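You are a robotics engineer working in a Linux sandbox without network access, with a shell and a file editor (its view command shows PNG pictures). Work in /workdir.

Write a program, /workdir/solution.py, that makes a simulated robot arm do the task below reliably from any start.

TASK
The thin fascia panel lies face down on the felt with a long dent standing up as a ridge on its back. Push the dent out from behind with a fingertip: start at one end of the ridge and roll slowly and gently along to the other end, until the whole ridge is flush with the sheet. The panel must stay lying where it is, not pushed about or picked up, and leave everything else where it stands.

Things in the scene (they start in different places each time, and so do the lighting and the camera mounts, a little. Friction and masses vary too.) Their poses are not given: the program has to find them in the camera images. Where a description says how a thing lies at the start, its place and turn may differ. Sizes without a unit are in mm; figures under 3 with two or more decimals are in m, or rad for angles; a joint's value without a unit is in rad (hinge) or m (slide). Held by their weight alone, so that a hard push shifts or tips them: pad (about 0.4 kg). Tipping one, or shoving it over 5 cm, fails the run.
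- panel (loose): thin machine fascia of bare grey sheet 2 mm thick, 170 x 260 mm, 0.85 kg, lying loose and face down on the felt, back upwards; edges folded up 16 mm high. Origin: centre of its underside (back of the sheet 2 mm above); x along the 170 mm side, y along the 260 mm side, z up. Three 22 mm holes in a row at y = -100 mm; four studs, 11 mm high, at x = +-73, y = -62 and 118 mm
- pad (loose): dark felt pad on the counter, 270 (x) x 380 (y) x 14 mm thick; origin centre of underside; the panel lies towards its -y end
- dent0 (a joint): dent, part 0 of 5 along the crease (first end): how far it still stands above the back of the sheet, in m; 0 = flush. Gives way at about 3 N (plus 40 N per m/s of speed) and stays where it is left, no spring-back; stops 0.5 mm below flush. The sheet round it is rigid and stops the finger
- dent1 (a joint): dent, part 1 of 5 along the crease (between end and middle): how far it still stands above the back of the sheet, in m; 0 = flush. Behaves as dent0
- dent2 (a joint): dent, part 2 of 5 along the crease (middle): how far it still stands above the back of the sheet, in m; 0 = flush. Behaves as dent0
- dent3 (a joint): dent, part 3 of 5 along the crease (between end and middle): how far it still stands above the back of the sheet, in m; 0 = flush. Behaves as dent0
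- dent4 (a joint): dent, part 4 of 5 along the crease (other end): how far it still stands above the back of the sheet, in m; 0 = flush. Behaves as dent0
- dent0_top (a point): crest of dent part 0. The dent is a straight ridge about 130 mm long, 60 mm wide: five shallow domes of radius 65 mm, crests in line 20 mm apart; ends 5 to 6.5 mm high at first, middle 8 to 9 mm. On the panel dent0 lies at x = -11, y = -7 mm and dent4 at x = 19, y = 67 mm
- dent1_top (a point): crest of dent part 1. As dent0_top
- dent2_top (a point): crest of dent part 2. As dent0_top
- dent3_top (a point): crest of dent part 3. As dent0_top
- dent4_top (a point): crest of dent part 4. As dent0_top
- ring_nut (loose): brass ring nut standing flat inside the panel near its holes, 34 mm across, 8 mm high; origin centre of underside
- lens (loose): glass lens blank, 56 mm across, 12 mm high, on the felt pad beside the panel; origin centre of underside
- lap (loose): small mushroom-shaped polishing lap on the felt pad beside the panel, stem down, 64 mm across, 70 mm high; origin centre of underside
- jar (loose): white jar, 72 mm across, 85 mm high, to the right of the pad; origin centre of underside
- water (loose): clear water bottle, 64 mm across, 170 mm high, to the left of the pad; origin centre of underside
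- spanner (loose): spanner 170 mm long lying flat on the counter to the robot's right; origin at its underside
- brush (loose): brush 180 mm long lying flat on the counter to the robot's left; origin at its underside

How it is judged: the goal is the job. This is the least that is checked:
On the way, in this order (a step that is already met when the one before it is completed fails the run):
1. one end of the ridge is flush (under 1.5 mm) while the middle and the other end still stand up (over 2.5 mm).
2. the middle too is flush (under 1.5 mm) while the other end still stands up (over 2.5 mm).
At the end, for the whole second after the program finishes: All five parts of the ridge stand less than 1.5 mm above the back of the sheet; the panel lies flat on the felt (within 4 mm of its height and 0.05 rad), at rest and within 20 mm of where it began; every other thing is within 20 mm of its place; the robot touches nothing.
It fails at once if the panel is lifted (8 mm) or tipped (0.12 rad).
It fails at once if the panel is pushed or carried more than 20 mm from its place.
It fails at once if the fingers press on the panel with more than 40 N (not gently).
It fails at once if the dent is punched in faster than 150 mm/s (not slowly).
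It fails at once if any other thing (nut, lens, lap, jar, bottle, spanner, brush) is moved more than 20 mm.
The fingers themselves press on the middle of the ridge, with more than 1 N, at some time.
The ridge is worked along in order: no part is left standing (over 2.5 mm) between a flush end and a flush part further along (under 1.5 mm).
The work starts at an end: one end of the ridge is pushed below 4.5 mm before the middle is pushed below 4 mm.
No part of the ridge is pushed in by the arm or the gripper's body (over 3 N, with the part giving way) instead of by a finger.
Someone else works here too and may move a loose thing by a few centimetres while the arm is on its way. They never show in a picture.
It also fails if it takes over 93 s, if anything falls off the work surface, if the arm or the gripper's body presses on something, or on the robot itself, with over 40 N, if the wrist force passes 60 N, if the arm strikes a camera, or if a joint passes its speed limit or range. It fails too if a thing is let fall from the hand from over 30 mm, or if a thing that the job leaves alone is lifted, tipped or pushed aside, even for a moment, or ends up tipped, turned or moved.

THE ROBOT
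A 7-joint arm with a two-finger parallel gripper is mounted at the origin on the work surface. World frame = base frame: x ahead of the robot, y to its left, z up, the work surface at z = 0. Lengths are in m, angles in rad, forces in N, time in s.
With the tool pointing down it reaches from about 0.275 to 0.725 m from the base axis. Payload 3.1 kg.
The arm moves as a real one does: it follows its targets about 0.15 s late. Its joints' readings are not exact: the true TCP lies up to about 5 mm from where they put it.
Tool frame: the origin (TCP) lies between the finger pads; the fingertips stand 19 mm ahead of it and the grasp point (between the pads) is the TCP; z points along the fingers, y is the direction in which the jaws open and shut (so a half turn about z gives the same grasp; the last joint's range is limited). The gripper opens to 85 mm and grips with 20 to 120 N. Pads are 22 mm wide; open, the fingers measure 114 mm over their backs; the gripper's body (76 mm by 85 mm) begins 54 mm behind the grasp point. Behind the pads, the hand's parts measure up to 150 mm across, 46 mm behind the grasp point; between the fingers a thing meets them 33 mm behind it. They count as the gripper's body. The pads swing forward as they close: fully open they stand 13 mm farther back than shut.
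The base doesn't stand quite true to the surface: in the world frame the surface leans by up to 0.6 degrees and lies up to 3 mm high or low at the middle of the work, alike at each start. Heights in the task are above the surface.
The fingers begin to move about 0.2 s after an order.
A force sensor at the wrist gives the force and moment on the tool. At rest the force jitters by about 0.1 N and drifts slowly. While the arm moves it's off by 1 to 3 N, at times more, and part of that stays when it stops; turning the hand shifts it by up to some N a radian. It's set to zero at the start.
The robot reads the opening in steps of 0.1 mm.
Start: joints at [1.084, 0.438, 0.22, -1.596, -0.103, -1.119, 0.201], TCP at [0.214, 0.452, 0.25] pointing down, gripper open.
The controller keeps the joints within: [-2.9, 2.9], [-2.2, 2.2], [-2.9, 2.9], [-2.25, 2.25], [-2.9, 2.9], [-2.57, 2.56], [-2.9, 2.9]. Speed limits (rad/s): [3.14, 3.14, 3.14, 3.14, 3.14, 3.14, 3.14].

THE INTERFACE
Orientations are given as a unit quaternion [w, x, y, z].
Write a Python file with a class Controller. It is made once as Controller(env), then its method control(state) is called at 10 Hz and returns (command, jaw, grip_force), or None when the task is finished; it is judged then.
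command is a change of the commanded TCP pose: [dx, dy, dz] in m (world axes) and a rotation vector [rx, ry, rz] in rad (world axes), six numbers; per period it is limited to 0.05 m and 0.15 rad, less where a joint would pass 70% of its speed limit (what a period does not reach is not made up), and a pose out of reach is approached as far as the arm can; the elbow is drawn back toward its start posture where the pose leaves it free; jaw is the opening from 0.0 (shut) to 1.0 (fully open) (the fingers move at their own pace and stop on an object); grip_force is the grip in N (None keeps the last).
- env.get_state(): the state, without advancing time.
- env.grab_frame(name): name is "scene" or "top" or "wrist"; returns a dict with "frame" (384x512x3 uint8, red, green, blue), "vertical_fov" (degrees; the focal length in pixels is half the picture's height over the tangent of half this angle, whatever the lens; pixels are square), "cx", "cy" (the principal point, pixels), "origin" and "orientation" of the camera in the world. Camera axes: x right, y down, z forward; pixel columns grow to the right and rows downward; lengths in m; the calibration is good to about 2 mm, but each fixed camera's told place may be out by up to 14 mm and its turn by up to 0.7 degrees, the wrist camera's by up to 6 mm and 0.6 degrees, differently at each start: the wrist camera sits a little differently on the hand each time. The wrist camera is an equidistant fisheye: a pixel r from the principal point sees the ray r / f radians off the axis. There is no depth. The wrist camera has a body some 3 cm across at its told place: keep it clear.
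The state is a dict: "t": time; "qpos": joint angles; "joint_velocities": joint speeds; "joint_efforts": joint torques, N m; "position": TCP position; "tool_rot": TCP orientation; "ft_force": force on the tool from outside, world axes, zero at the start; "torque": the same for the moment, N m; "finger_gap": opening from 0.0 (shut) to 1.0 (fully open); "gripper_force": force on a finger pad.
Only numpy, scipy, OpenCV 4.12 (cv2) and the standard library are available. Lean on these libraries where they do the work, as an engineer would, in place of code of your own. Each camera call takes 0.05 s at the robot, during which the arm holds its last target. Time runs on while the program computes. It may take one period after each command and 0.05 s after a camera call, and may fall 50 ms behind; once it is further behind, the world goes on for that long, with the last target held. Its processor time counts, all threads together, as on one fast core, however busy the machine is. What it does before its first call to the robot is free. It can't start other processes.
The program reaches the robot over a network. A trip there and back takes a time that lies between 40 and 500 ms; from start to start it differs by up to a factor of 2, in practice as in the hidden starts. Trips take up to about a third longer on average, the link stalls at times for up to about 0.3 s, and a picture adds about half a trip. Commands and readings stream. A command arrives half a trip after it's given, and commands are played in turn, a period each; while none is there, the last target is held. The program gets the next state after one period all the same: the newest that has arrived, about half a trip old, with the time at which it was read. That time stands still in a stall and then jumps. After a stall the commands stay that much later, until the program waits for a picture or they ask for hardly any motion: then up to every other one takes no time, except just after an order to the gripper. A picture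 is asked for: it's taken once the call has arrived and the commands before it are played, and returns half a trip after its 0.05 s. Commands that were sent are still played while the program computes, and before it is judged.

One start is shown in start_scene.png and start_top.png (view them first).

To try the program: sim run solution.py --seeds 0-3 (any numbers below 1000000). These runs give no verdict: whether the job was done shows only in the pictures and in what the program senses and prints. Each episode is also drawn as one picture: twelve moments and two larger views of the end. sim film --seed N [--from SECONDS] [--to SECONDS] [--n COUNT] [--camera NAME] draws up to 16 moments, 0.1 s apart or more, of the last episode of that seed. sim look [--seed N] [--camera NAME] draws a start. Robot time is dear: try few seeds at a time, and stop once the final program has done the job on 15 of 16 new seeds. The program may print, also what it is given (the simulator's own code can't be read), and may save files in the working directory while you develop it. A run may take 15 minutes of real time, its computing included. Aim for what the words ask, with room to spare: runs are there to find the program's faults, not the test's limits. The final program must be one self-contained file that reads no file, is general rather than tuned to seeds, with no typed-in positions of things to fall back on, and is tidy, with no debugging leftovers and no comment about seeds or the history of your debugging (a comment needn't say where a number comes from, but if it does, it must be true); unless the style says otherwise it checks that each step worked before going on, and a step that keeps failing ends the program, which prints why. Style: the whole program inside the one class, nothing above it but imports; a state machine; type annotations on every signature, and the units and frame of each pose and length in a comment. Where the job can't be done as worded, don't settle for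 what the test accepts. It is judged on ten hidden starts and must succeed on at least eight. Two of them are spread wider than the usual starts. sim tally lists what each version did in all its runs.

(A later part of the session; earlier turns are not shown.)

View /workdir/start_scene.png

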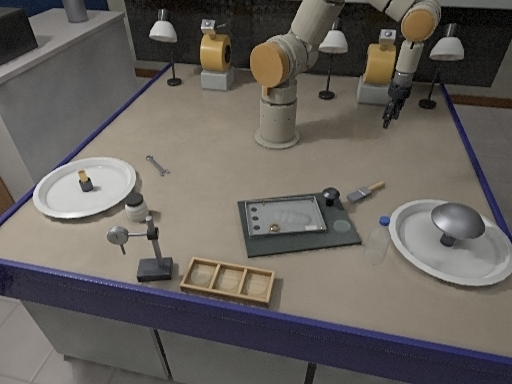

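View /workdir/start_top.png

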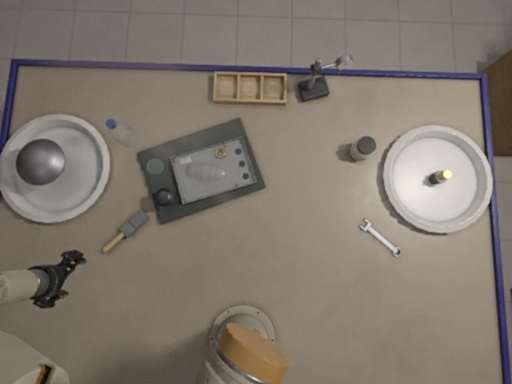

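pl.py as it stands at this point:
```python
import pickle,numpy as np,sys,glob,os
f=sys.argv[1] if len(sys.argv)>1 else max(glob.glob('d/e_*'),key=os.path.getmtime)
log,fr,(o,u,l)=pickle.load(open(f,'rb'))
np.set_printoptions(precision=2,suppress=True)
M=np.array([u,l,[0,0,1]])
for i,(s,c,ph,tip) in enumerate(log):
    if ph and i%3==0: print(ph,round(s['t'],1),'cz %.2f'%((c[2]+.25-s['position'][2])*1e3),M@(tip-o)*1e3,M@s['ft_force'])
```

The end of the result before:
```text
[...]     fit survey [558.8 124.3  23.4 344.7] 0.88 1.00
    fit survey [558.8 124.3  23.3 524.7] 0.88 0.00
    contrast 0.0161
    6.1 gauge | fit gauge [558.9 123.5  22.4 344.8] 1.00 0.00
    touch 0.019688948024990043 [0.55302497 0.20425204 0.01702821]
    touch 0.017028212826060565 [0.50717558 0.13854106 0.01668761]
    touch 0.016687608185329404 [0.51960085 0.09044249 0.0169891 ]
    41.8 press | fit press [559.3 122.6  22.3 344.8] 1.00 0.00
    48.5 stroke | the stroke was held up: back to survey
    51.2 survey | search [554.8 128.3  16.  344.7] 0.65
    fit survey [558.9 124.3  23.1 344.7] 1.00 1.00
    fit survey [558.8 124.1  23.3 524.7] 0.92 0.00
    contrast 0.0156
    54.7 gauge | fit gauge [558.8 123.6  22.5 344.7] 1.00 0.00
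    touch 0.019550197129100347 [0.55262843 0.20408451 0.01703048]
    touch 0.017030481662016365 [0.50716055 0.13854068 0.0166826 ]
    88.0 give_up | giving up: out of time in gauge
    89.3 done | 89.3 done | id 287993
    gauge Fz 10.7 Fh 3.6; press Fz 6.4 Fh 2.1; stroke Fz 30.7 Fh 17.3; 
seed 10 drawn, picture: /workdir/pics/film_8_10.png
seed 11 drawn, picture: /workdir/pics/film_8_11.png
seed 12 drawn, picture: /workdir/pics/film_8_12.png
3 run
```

```bash
cd /workdir; cat > pl.py <<'E'
import pickle,numpy as np,sys,glob,os
log,fr=pickle.load(open(f'd/s_{sys.argv[1]}.pkl','rb'))
t0,t1,k=map(float,sys.argv[2:5])
np.set_printoptions(precision=2,suppress=True,linewidth=200)
for i,(s,ph,tip,F,cl,p) in enumerate(log):
    a=p[3]+np.arctan2(74,30); M=np.array([[np.cos(a),np.sin(a),0],[-np.sin(a),np.cos(a),0],[0,0,1]])
    o=np.array([p[0]-.011*np.cos(p[3])+.007*np.sin(p[3]),p[1]-.011*np.sin(p[3])-.007*np.cos(p[3]),0])
    if t0<s['t']<t1 and i%k==0: print(ph,round(s['t'],1),'cl %.2f'%(cl*1e3),M@(tip-o)*1e3,M@F,s['joint_velocities']*1e3)
E
python3 pl.py 275091 6 41 5;python3 pl.py 275091 44 49.5 1; python3 pl.py 287993 46 50 1
```

```text
survey 6.2 cl nan [-33.72 -14.86 254.77] [-0.3  -0.13  0.35] [-46.41 -21.74  61.66 -22.48 -23.31   6.68  22.59]
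gauge 7.4 cl nan [-43.82  -5.59 254.74] [-0.24  0.24  0.28] [-0.66  0.17  0.38 -0.16 -0.56 -0.12 -0.27]
gauge 7.9 cl nan [-36.35  -4.41 245.71] [-1.85 -0.62  0.95] [  -2.59   70.86   38.75 -160.02    0.14  334.66   46.69]
gauge 8.4 cl nan [  0.02   9.28 177.28] [-0.57 -0.26  0.28] [  75.26  267.96   42.32 -246.09   69.13  730.54   59.81]
gauge 8.9 cl nan [44.61 29.67 96.68] [ 1.24 -0.93  1.21] [  65.    324.44   40.59 -110.49   72.69  620.53   11.74]
gauge 9.4 cl nan [69.46 43.5  49.16] [-0.19  0.39 -0.79] [ 31.67  48.73  -0.64  -5.1   31.21  71.11 -17.82]
gauge 10.4 cl nan [69.43 46.32 46.74] [-0.15 -0.04  0.64] [-0.6   0.75 -2.2   0.03  0.41  0.36 -0.28]
gauge 10.9 cl nan [70.11 46.12 46.68] [-0.02 -0.46 -0.36] [  1.97  21.55  -1.17   1.15   8.72  -0.36 -11.2 ]
gauge 11.3 cl nan [70.   46.11 39.62] [ 0.12 -0.02 -0.12] [ -0.46  33.82  -0.28   1.    10.53  36.13 -13.29]
gauge 11.8 cl nan [70.1  46.06 33.24] [ 0.39 -0.56 -0.15] [ -0.24  29.7   -1.13   1.08  10.35  28.93 -13.17]
gauge 12.3 cl nan [70.13 45.88 28.08] [ 0.14 -0.56 -0.34] [  0.66  15.59  -1.42   5.38   9.66  16.03 -11.01]
gauge 12.8 cl nan [70.15 46.11 25.85] [-0.11  0.01 -0.49] [ 2.54  8.49 -2.29  1.7   8.08  5.17 -8.59]
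gauge 13.3 cl nan [70.09 46.   24.77] [-0.07  0.09 -0.4 ] [ 0.9   4.11 -2.17  2.11  7.7   1.73 -7.36]
gauge 13.8 cl nan [70.08 46.   24.22] [ 0.13  0.05 -0.74] [ 1.29  2.7  -1.22  1.79  6.25  1.08 -6.93]
gauge 14.3 cl nan [70.08 45.99 23.79] [-0.09  0.08 -0.51] [ 1.36  2.63 -1.26  1.44  5.21  0.09 -5.38]
gauge 14.8 cl nan [70.08 45.99 23.34] [ 0.01  0.05 -0.04] [ 0.58  2.69 -1.51  1.75  5.09  0.89 -4.75]
gauge 15.3 cl nan [70.07 45.99 22.87] [ 0.28 -0.04 -0.22] [ 0.57  2.42 -0.78  0.62  4.9   1.76 -3.67]
gauge 15.8 cl nan [70.08 45.99 22.47] [-0.08 -0.03 -0.04] [ 0.97  1.81 -0.74  0.79  3.79  1.6  -3.81]
gauge 16.4 cl nan [70.07 45.99 22.02] [ 0.31  0.11 -0.21] [ 0.54  2.59 -0.22  0.98  3.36  0.92 -3.  ]
gauge 16.8 cl nan [70.08 45.99 21.65] [-0.32 -0.12 -0.49] [ 0.34  2.54 -0.64  0.71  2.92  1.44 -2.25]
gauge 17.4 cl nan [70.07 45.99 21.16] [-0.14 -0.04 -0.22] [ 0.06  2.51 -1.08  0.67  3.35  1.05 -3.16]
gauge 17.6 cl nan [70.08 45.99 20.91] [ 0.04 -0.44 -0.41] [ 1.1   3.06 -0.55  0.62  2.3   2.22 -2.89]
gauge 18.3 cl nan [70.07 45.99 20.4 ] [ 0.11 -0.2  -0.73] [ 0.62  0.98 -0.87  0.87  2.7   0.45 -2.4 ]
gauge 18.8 cl nan [70.06 45.99 19.97] [ 0.12 -0.08 -0.43] [ 0.06  1.4  -0.04  0.96  0.67  0.28 -0.9 ]
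gauge 19.4 cl nan [70.07 45.99 19.52] [-0.1  -0.1  -0.37] [-0.74  2.53  0.43  1.12  1.98  1.18 -1.44]
gauge 19.9 cl nan [70.08 46.   19.08] [-0.11 -0.35 -0.55] [-0.14  2.33  0.11  0.71  1.31  0.86 -1.45]
gauge 20.3 cl nan [70.07 45.99 18.69] [-0.01 -0.24 -0.15] [-0.15  2.11  0.18  0.46  0.81  0.83 -1.26]
gauge 20.8 cl nan [70.08 45.99 18.23] [-0.2  -0.32 -0.21] [ 0.67  2.49 -0.53  0.41  0.47  1.23 -1.92]
gauge 21.4 cl nan [70.09 45.99 17.75] [-0.08  0.06  0.21] [-0.08  1.16 -0.59  0.64  0.56  1.24 -1.11]
gauge 21.9 cl nan [70.14 45.94 17.48] [-1.93  1.06  6.35] [-0.72  1.1  -0.64  0.22  1.05  0.8  -0.98]
gauge 22.3 cl nan [70.15 45.87 17.42] [-2.36  3.13  8.48] [ 8.09  1.42 -7.63  1.6  -0.12 -0.34  0.33]
gauge 22.8 cl nan [70.1  46.15 28.5 ] [ 0.11 -0.2  -0.61] [-0.15 -3.37 -0.49  0.18  0.44 -7.68  5.03]
gauge 23.4 cl nan [70.52 45.86 29.86] [ 1.48  0.13 -0.2 ] [ -0.46 -39.1    3.62 -47.04  -2.24   8.26 -27.96]
gauge 23.9 cl nan [15.85 43.15 30.41] [-0.62  1.18  0.02] [-210.76 -148.87  111.42 -370.56   88.09  205.26 -211.26]
gauge 24.3 cl nan [-9.2  41.7  30.26] [ 0.16  0.15 -0.32] [ -1.83  -0.77   0.77  -0.89  32.8    2.83 -37.2 ]
gauge 24.9 cl nan [-9.8  42.49 30.02] [-0.48 -0.17 -0.74] [  0.34  -0.01  -0.02   0.27  20.58  -0.14 -21.06]
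gauge 25.4 cl nan [-9.99 41.31 30.44] [-0.39 -0.5  -0.58] [  0.52   0.08  -5.62   7.53  16.98  -8.13 -17.9 ]
gauge 25.8 cl nan [-9.9  40.73 30.72] [-0.18 -0.5  -0.14] [ -0.27   0.94  -2.76   4.36  15.16  -4.29 -14.39]
gauge 26.3 cl nan [-9.99 41.77 30.1 ] [-0.03  0.18  0.07] [  3.03   2.05  -2.95   3.64  12.01  -3.27 -13.15]
gauge 26.9 cl nan [-11.05  42.21  26.83] [0.06 0.22 0.11] [  0.34  22.22  -0.01  -1.7   14.    32.4  -17.14]
gauge 27.3 cl nan [-9.61 42.74 23.36] [ 0.17  0.29 -0.21] [-17.09  16.52   3.27  -0.97  10.78  15.2  -13.65]
gauge 27.9 cl nan [-10.24  41.91  20.98] [ 0.13  0.14 -0.28] [-2.25  9.22  2.07  0.17  8.75  6.43 -9.56]
gauge 28.4 cl nan [-10.15  41.88  19.97] [ 0.09  0.21 -0.06] [ 0.19  3.54 -0.07  0.86  6.51  1.87 -7.53]
gauge 28.8 cl nan [-9.98 41.89 19.57] [ 0.01  0.33 -0.05] [-0.42  2.87  0.35  0.16  5.65  0.5  -5.74]
gauge 29.4 cl nan [-9.87 41.89 19.09] [-0.14  0.19 -0.23] [ 0.16  2.22 -0.27 -0.05  4.9   1.16 -5.69]
gauge 29.9 cl nan [-10.14  41.97  18.57] [-0.07  0.4   0.1 ] [-0.95  3.01 -0.54  7.45  4.76  0.61 -4.41]
gauge 30.4 cl nan [-9.99 41.87 18.17] [-0.39  0.3   0.24] [-0.93  3.23 -0.18  0.25  3.65  1.88 -4.36]
gauge 30.8 cl nan [-10.23  41.87  17.69] [ 0.01  0.5  -0.09] [-0.6   2.09 -0.22  0.5   2.86  1.52 -3.45]
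gauge 31.4 cl nan [-9.99 41.68 17.32] [0.07 0.24 0.08] [-0.24  3.1  -0.54  0.45  2.03  1.73 -3.85]
gauge 31.9 cl nan [-10.14  41.6   16.88] [0.31 0.25 0.88] [-1.12  1.28  2.   -0.13  2.58  2.94 -2.99]
gauge 32.3 cl nan [-10.06  41.65  16.57] [-1.68 -0.18  7.85] [-0.47  0.62  0.13 -0.51  2.05  1.64 -2.45]
gauge 32.9 cl nan [-10.54  42.61  18.72] [ 0.58  1.06 -1.25] [  -2.63  -99.32  -43.97   13.17   -1.37 -121.73   39.47]
gauge 33.4 cl nan [-10.18  41.99  27.8 ] [-0.11  0.34 -0.31] [ 3.93 -3.59 -2.61  0.62  0.14 -3.1   0.81]
gauge 33.9 cl nan [-10.94  36.13  29.44] [ 0.96 -0.34  0.8 ] [-271.74  -44.4   114.93  -71.8   -24.77   -3.62 -174.66]
gauge 34.4 cl nan [-37.95   3.27  29.63] [-0.11 -0.11  0.11] [-108.64  -10.53   39.24  -21.37   -0.45  -13.34  -91.48]
gauge 34.7 cl nan [-39.41   3.24  29.28] [ 0.25  0.51 -0.63] [ -0.65  -0.64  -0.31   0.87  21.43  -4.06 -13.96]
gauge 35.4 cl nan [-40.2    3.91  29.06] [-0.08 -0.31 -0.35] [-0.49 -0.41 -0.06 -0.25 10.33 -2.39 -9.8 ]
gauge 35.9 cl nan [-39.9    2.79  29.43] [-0.12 -0.3   0.14] [  0.39   0.08   0.68   1.72  12.7    0.35 -16.14]
gauge 36.3 cl nan [-40.71   2.9   24.76] [-0.15 -0.19  0.09] [ -2.73  24.98   2.52   0.55  11.11  26.94 -15.82]
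gauge 36.9 cl nan [-39.76   2.83  20.76] [-0.58 -0.69 -0.54] [ -3.63  15.87   4.49  -0.46   8.23  15.82 -11.16]
gauge 37.4 cl nan [-39.81   2.95  18.81] [-0.18 -0.54  0.14] [-1.07  6.19  1.21 -0.48  5.03  4.96 -7.01]
gauge 37.8 cl nan [-40.07   3.1   18.03] [ 0.01 -0.37 -0.15] [-0.83  3.29 -0.2   0.44  3.41  1.78 -4.68]
gauge 38.3 cl nan [-39.82   2.95  17.64] [-0.22 -0.22 -0.06] [-0.37  2.65  0.17  0.58  2.62  1.55 -4.07]
gauge 38.9 cl nan [-40.03   2.98  17.12] [-0.56 -0.38  0.11] [-1.94  2.03  4.57  0.45  3.05  1.31 -3.27]
gauge 39.4 cl nan [-39.84   3.15  16.72] [-1.49  0.22  3.07] [ 0.12  1.55 -0.93  0.9   1.53  0.1  -2.6 ]
gauge 39.9 cl nan [-39.82   3.09  16.48] [-2.8   1.88 10.82] [ 0.04  0.92 -0.23 -0.55  1.92  2.03 -2.29]
gauge 40.4 cl nan [-40.78   1.74  23.68] [-0.34 -0.81  0.32] [  32.95 -104.28  -44.81    9.15    0.87  -85.17   21.02]
press 40.8 cl 11.19 [-39.96   3.08  27.86] [-0.24 -0.54 -0.09] [ 3.43 -2.31 -1.79  1.34  1.04 -2.86 -0.45]
press 44.1 cl 8.24 [-10.56   0.62  25.26] [ 0.12  0.22 -0.55] [-13.88   9.88   4.49  -0.08   0.26  12.52  -3.74]
press 44.2 cl 7.89 [-10.72   0.12  24.91] [ 0.03 -0.04 -0.15] [-11.26   9.77   3.38  -0.16   0.42  11.49  -3.57]
press 44.2 cl 7.57 [-10.78  -0.19  24.6 ] [-0.06 -0.17  0.03] [-10.05   8.96   3.54  -0.22  -0.7   10.24  -2.58]
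press 44.3 cl 7.22 [-10.78  -0.38  24.25] [-0.14 -0.07  0.5 ] [-6.71  8.93  5.11 -1.74 13.29 13.9  -3.13]
press 44.4 cl 6.68 [-11.38  -0.1   23.7 ] [-0.33  0.02  0.3 ] [-4.7  11.35  4.07 -9.31  3.43  9.12 -3.06]
press 44.5 cl 6.13 [-11.69  -0.01  23.14] [-0.4   0.41  0.02] [-3.85  9.42  4.23 -2.48  3.25 11.33 -3.1 ]
press 44.6 cl 5.75 [-11.72   0.01  22.76] [-0.26  0.3   0.25] [-3.09  9.81  3.84 -1.84  2.32 10.52 -2.44]
press 44.7 cl 5.54 [-11.76   0.03  22.55] [0.01 0.08 0.16] [-2.63  9.02  3.1  -2.56  2.21 10.6  -2.54]
press 44.9 cl 4.82 [-11.84   0.08  21.83] [ 0.12 -0.26 -0.2 ] [-3.06  9.56  4.34 -1.48  0.98 11.77 -2.23]
press 45.0 cl 4.41 [-11.86   0.09  21.42] [ 0.35 -0.01 -0.13] [-2.86  9.45  3.97 -1.26  1.21 12.16 -3.1 ]
press 45.1 cl 4.17 [-11.83   0.07  21.18] [-0.21  0.52  2.73] [-2.32  6.72  1.73 -0.83  1.12  6.38 -2.95]
press 45.1 cl 4.02 [-11.83   0.07  21.03] [-0.25  0.33  2.69] [-2.64  7.86  3.25 -1.25  0.98  9.99 -2.74]
press 45.3 cl 3.45 [-11.83   0.06  20.46] [-0.51  0.3   2.46] [-2.16  9.12  3.38 -0.7   1.31  9.96 -2.5 ]
press 45.4 cl 3.06 [-11.83   0.07  20.07] [-0.08  0.34  2.99] [-2.47  8.18  2.89 -1.04  0.74  8.85 -2.48]
press 45.5 cl 2.83 [-11.83   0.07  19.84] [-0.39  0.33  2.98] [-2.47  7.2   2.56 -0.85  0.49  7.36 -2.28]
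press 45.6 cl 2.53 [-11.83   0.07  19.53] [0.08 0.06 2.55] [-1.58  6.99  1.61 -0.52  1.24  7.26 -1.69]
press 45.7 cl 2.26 [-11.82   0.07  19.27] [-0.03  0.06  2.63] [-1.87  5.48  2.2  -0.86  0.56  6.72 -2.18]
press 45.8 cl 2.01 [-11.83   0.07  19.02] [-0.35 -0.    2.42] [-2.1   4.77  1.78 -0.57  0.19  5.74 -1.24]
press 45.9 cl 1.83 [-11.83   0.07  18.84] [0.2  0.05 2.14] [-1.52  4.91  1.52  0.07  0.71  5.58 -1.46]
press 45.9 cl 1.77 [-11.83   0.07  18.78] [-0.2   0.01  2.54] [-0.99  4.85  1.29 -0.13  0.27  5.36 -1.13]
press 46.1 cl 1.46 [-11.83   0.07  18.47] [0.27 0.13 2.58] [-1.4   3.71  1.61 -0.44  0.48  3.85 -1.04]
press 46.1 cl 1.37 [-11.83   0.07  18.38] [ 0.12 -0.19  2.49] [-1.11  3.33  1.05 -0.25  0.28  3.38 -1.3 ]
press 46.2 cl 1.27 [-11.83   0.07  18.28] [ 0.26 -0.16  2.73] [-0.32  3.25  0.97 -0.35 -0.26  4.   -0.36]
press 46.4 cl 1.08 [-11.83   0.07  18.09] [ 0.2  -0.07  2.71] [-0.81  2.07  0.19 -0.23  0.1   2.88 -0.6 ]
press 46.5 cl 1.00 [-11.84   0.07  18.01] [0.51 0.05 2.39] [-0.19  2.67  0.57 -0.62  0.67  3.05 -0.93]
press 46.5 cl 0.94 [-11.84   0.08  17.95] [ 0.3  -0.34  2.21] [-0.34  1.73  0.03  0.29  0.23  2.05 -0.59]
press 46.6 cl 0.83 [-11.85   0.07  17.84] [ 0.42 -0.32  2.51] [-0.66  1.44  1.24  0.2   0.2   2.47 -0.15]
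press 46.8 cl 0.74 [-11.84   0.07  17.75] [ 0.65 -0.37  2.6 ] [0.08 1.68 0.87 0.3  0.15 1.72 0.49]
press 46.8 cl 0.70 [-11.84   0.08  17.71] [ 0.49 -0.56  2.46] [-0.22  1.29  0.69  0.57  0.    1.82  0.01]
press 47.0 cl 0.63 [-11.84   0.08  17.64] [ 0.67 -0.1   2.49] [-0.33  1.29 -0.15 -1.45  0.1   1.37 -1.09]
press 47.1 cl 0.58 [-11.86   0.08  17.59] [ 0.58 -0.35  2.37] [ 0.24  1.16  0.65 -0.2   0.34  1.25 -0.61]
press 47.2 cl 0.53 [-11.86   0.08  17.54] [ 0.83 -0.33  2.68] [-0.96  0.72  0.07  0.61 -0.67  1.08 -0.78]
press 47.2 cl 0.50 [-11.86   0.09  17.51] [ 0.92 -0.48  2.72] [-0.03  0.4   0.29 -0.43 -0.37  0.73 -0.35]
stroke 47.4 cl 0.45 [-11.87   0.08  17.46] [ 0.82 -0.49  2.56] [-0.47  1.02  0.01 -0.32  0.12  0.38 -0.4 ]
stroke 47.5 cl 0.41 [-11.86   0.09  17.42] [ 0.84 -0.39  2.81] [-0.54  0.86  0.41  0.06 -0.82  1.26 -0.52]
stroke 47.5 cl 0.38 [-11.87   0.09  17.38] [ 0.7  -0.34  2.66] [ 0.51  1.25  0.47  0.21  0.05  0.39 -0.48]
stroke 47.7 cl 0.33 [-11.87   0.09  17.33] [ 0.49 -0.65  2.52] [ 0.1   1.23  0.29 -0.46  0.46  1.33 -0.59]
stroke 47.8 cl 0.29 [-11.87   0.09  17.3 ] [ 0.63 -0.46  2.58] [ 0.34  1.27  0.49 -0.32 -0.51  0.3  -0.18]
stroke 47.9 cl 0.25 [-11.88   0.09  17.26] [ 0.97 -0.69  2.76] [ 0.36  1.45 -0.33 -0.01 -0.78  0.31  0.24]
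stroke 48.0 cl 0.20 [-11.88   0.1   17.21] [ 1.05 -0.56  3.37] [-0.25  1.6   0.01  0.58 -0.34  1.52  0.31]
stroke 48.1 cl 0.15 [-11.88   0.1   17.16] [ 0.96 -0.3   3.67] [ 0.34  1.77 -0.11  0.08 -0.72  0.6  -0.1 ]
stroke 48.2 cl 0.08 [-11.88   0.09  17.08] [ 1.37 -0.2   4.94] [ 0.13  2.45 -0.69  1.81 -0.52  1.15  0.25]
stroke 48.3 cl -0.01 [-11.88   0.09  17.  ] [ 1.07 -0.17  7.43] [ 0.62  1.98 -0.8   1.5  -0.49 -0.11 -0.16]
stroke 48.4 cl -0.09 [-11.88   0.09  16.92] [1.   0.13 9.88] [ 0.27  1.91 -0.73  1.19  0.21  0.67  7.9 ]
stroke 48.5 cl -0.17 [-11.83   0.06  16.84] [-1.38  1.28 13.14] [-0.91  3.94 -1.45  8.76  1.2  -9.38 10.57]
stroke 48.6 cl -0.26 [-11.78   0.04  16.75] [-4.54  2.49 17.73] [-0.77  3.66 -2.61  6.26  0.99 -7.62 10.43]
stroke 48.7 cl -0.32 [-11.76   0.02  16.69] [-6.62  4.03 21.91] [ 10.51   4.33 -11.97  14.07  -1.38 -18.86  10.15]
stroke 48.8 cl -0.34 [-11.74   0.03  16.67] [-8.43  3.46 23.53] [ 11.96   4.28 -12.95  13.94  -0.64 -16.6   10.76]
stroke 48.8 cl -0.35 [-11.72   0.04  16.66] [-9.35  3.92 24.37] [ 11.4    5.34 -12.96  13.55  -0.8  -17.53   9.69]
stroke 49.0 cl -0.39 [-11.69   0.05  16.62] [-11.65   3.75  27.26] [ 12.55   5.95 -12.6   14.38  -0.29 -16.85  10.42]
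stroke 49.1 cl -0.42 [-11.66   0.07  16.59] [-13.68   3.46  28.81] [ 11.67   5.6  -12.37  14.15  -0.83 -16.79  11.47]
stroke 49.2 cl -0.41 [-11.64   0.08  16.61] [-14.36   2.37  27.43] [ 12.08   1.46 -13.03  13.08   0.06 -20.41  13.31]
stroke 49.3 cl -0.28 [-11.63   0.15  16.73] [-10.03  -0.48  18.67] [ 19.46   3.28 -22.38  25.37  -2.84 -43.43  22.57]
stroke 49.3 cl -0.09 [-11.58   0.26  16.92] [-5.33 -2.35  8.5 ] [ 22.48 -17.62 -15.86  30.86   1.81 -59.37  27.74]
stroke 49.5 cl 6.64 [-10.33   1.81  23.65] [-0.25  0.41 -0.43] [  68.65 -189.52  -83.3    40.23  -49.36 -203.16   57.19]
press 46.0 cl 5.78 [-11.97   0.24  22.94] [0.03 0.48 0.14] [-0.9   8.16  1.6  -0.31 -3.08  9.64  0.82]
press 46.1 cl 5.35 [-11.97   0.23  22.5 ] [-0.01 -0.1   0.28] [-0.97  8.05  1.47 -1.91 -3.86  9.45  0.59]
press 46.2 cl 4.98 [-11.97   0.24  22.14] [-0.19 -0.18  0.23] [-1.87  8.4   2.25 -1.05 -2.71  8.54  1.13]
press 46.3 cl 4.58 [-11.98   0.24  21.73] [-0.11  0.04  0.44] [-0.85  7.81  1.98 -1.08 -2.62  9.91  1.04]
press 46.4 cl 4.37 [-11.93   0.19  21.53] [-0.36  1.05  3.06] [-0.79  3.8   0.66  0.18 -1.76  5.25  1.41]
press 46.5 cl 3.87 [-11.93   0.18  21.03] [-0.72  0.86  3.58] [-0.32  7.57  1.29 -1.61 -2.72  9.88  1.  ]
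press 46.6 cl 3.44 [-11.93   0.18  20.59] [-0.65  0.95  3.42] [-0.88  8.26  1.26 -1.22 -2.74  9.56  1.04]
press 46.7 cl 3.11 [-11.93   0.18  20.27] [-0.59  1.1   3.27] [-1.46  6.78  0.4  -1.01 -1.58  8.94 -0.1 ]
press 46.8 cl 2.99 [-11.93   0.19  20.15] [-0.4   0.87  3.29] [-0.71  6.93  1.53 -0.75 -1.41  8.67  0.19]
press 46.9 cl 2.59 [-11.9    0.15  19.75] [-0.93  1.54  6.2 ] [-0.24  3.9   0.51 -1.47 -2.43  4.46  0.9 ]
press 47.0 cl 2.29 [-11.9    0.14  19.45] [-1.04  1.42  6.08] [ 0.05  5.19  1.34 -0.09 -2.33  5.09 -0.45]
press 47.1 cl 2.16 [-11.9    0.15  19.31] [-0.86  1.44  6.01] [-0.9   3.75  1.12 -0.23 -1.13  3.91 -0.18]
press 47.2 cl 1.90 [-11.9    0.14  19.05] [-1.14  1.82  6.1 ] [-0.86  5.68  1.77 -1.54 -3.24  6.23  1.37]
press 47.3 cl 1.63 [-11.91   0.14  18.78] [-0.92  1.73  5.77] [-0.69  4.45  0.9  -0.31 -1.99  4.58  1.13]
press 47.4 cl 1.44 [-11.9    0.13  18.59] [-0.78  1.74  6.1 ] [-0.49  3.89  0.92 -1.14 -2.24  4.41  1.06]
press 47.5 cl 1.30 [-11.9    0.14  18.45] [-0.99  1.53  5.75] [-0.15  3.56  1.8  -0.14 -1.67  2.16  1.09]
press 47.6 cl 1.13 [-11.9    0.13  18.29] [-1.1   1.37  6.19] [-0.72  2.09  0.91  0.42 -2.28  1.81  0.78]
press 47.7 cl 1.05 [-11.9    0.13  18.21] [-1.19  1.58  6.15] [-1.03  1.87  1.15  0.2  -0.6   2.12  0.14]
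press 47.8 cl 0.95 [-11.9    0.12  18.1 ] [-0.94  1.3   6.  ] [-0.54  1.9   1.45 -0.56 -1.58  2.08  0.07]
press 47.9 cl 0.85 [-11.9    0.13  18.01] [-0.98  1.74  6.02] [-0.29  1.01  0.7   0.03 -1.18  2.16  0.17]
press 48.0 cl 0.75 [-11.9    0.13  17.91] [-0.96  1.43  6.3 ] [-0.47  1.03  0.48 -1.09 -1.53  2.2   0.35]
press 48.1 cl 0.69 [-11.91   0.13  17.84] [-0.6   1.32  6.41] [-0.46  1.22  0.26 -0.11 -0.74  2.26  0.39]
press 48.2 cl 0.65 [-11.9    0.12  17.81] [-1.06  1.27  6.17] [-0.94  1.6   1.13 -1.07 -0.68  0.84  0.43]
press 48.3 cl 0.56 [-11.89   0.12  17.72] [-1.06  1.36  5.92] [-0.44  0.21 -0.02 -0.28 -0.38  1.33  0.69]
press 48.4 cl 0.52 [-11.9    0.12  17.67] [-0.95  1.41  6.04] [-0.42  1.52  0.6   0.07 -1.23  0.57  1.2 ]
stroke 48.5 cl 0.48 [-11.9    0.12  17.64] [-0.84  1.33  6.05] [-0.18  0.41  0.34 -0.27 -0.91  0.9   0.63]
stroke 48.6 cl 0.44 [-11.9    0.12  17.59] [-1.    1.54  6.22] [ 0.08  1.08  1.44  0.09 -0.31  0.33  0.73]
stroke 48.7 cl 0.40 [-11.9    0.12  17.55] [-0.88  1.31  6.3 ] [-0.12  0.89  1.07 -0.22 -1.07  1.3   0.96]
stroke 48.8 cl 0.37 [-11.9    0.12  17.52] [-0.88  1.42  6.21] [-0.32  0.89  1.6  -0.87 -1.37  1.15  0.57]
stroke 48.9 cl 0.33 [-11.9    0.12  17.49] [-1.01  1.28  6.22] [ 0.05  1.22  0.75 -0.65 -0.51  0.41  0.12]
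stroke 49.0 cl 0.27 [-11.9    0.12  17.43] [-0.9   1.35  6.35] [ 0.05  0.63  0.26 -0.44 -1.49  1.32  1.74]
stroke 49.1 cl 0.24 [-11.9    0.11  17.4 ] [-1.08  1.16  6.38] [ 0.19  0.86  0.49  0.76 -0.91  0.75  2.98]
stroke 49.2 cl 0.19 [-11.9    0.12  17.35] [-0.69  1.49  6.55] [ 0.16  1.7   0.29  0.63 -1.84 -0.29  3.95]
stroke 49.3 cl 0.12 [-11.91   0.12  17.28] [-0.71  1.32  7.42] [ 0.37  1.45  0.21  0.7  -2.72 -0.03  5.84]
stroke 49.4 cl 0.07 [-11.91   0.11  17.23] [-0.67  1.58  8.51] [-0.26  1.73  0.11  1.43 -2.11  0.47  6.86]
stroke 49.4 cl 0.06 [-11.9    0.12  17.22] [-0.42  1.66  8.88] [ 0.04  2.    0.62  1.06 -2.13  0.16  7.16]
stroke 49.6 cl -0.07 [-11.91   0.09  17.08] [-0.85  2.47 12.34] [-0.14  2.51  0.41  1.01 -3.62  0.58 10.39]
stroke 49.7 cl -0.11 [-11.91   0.09  17.05] [-0.51  3.06 13.56] [ 0.85  2.18  0.06  0.4  -4.38  0.09 11.43]
stroke 49.7 cl -0.17 [-11.9    0.09  16.99] [-0.81  3.25 15.51] [ 0.43  1.91  0.84  1.42 -3.84 -0.4   9.88]
stroke 49.9 cl -0.26 [-11.88   0.03  16.9 ] [-2.83  5.58 18.74] [-0.37  3.59 -1.06  7.4  -2.8  -7.2  12.41]
```

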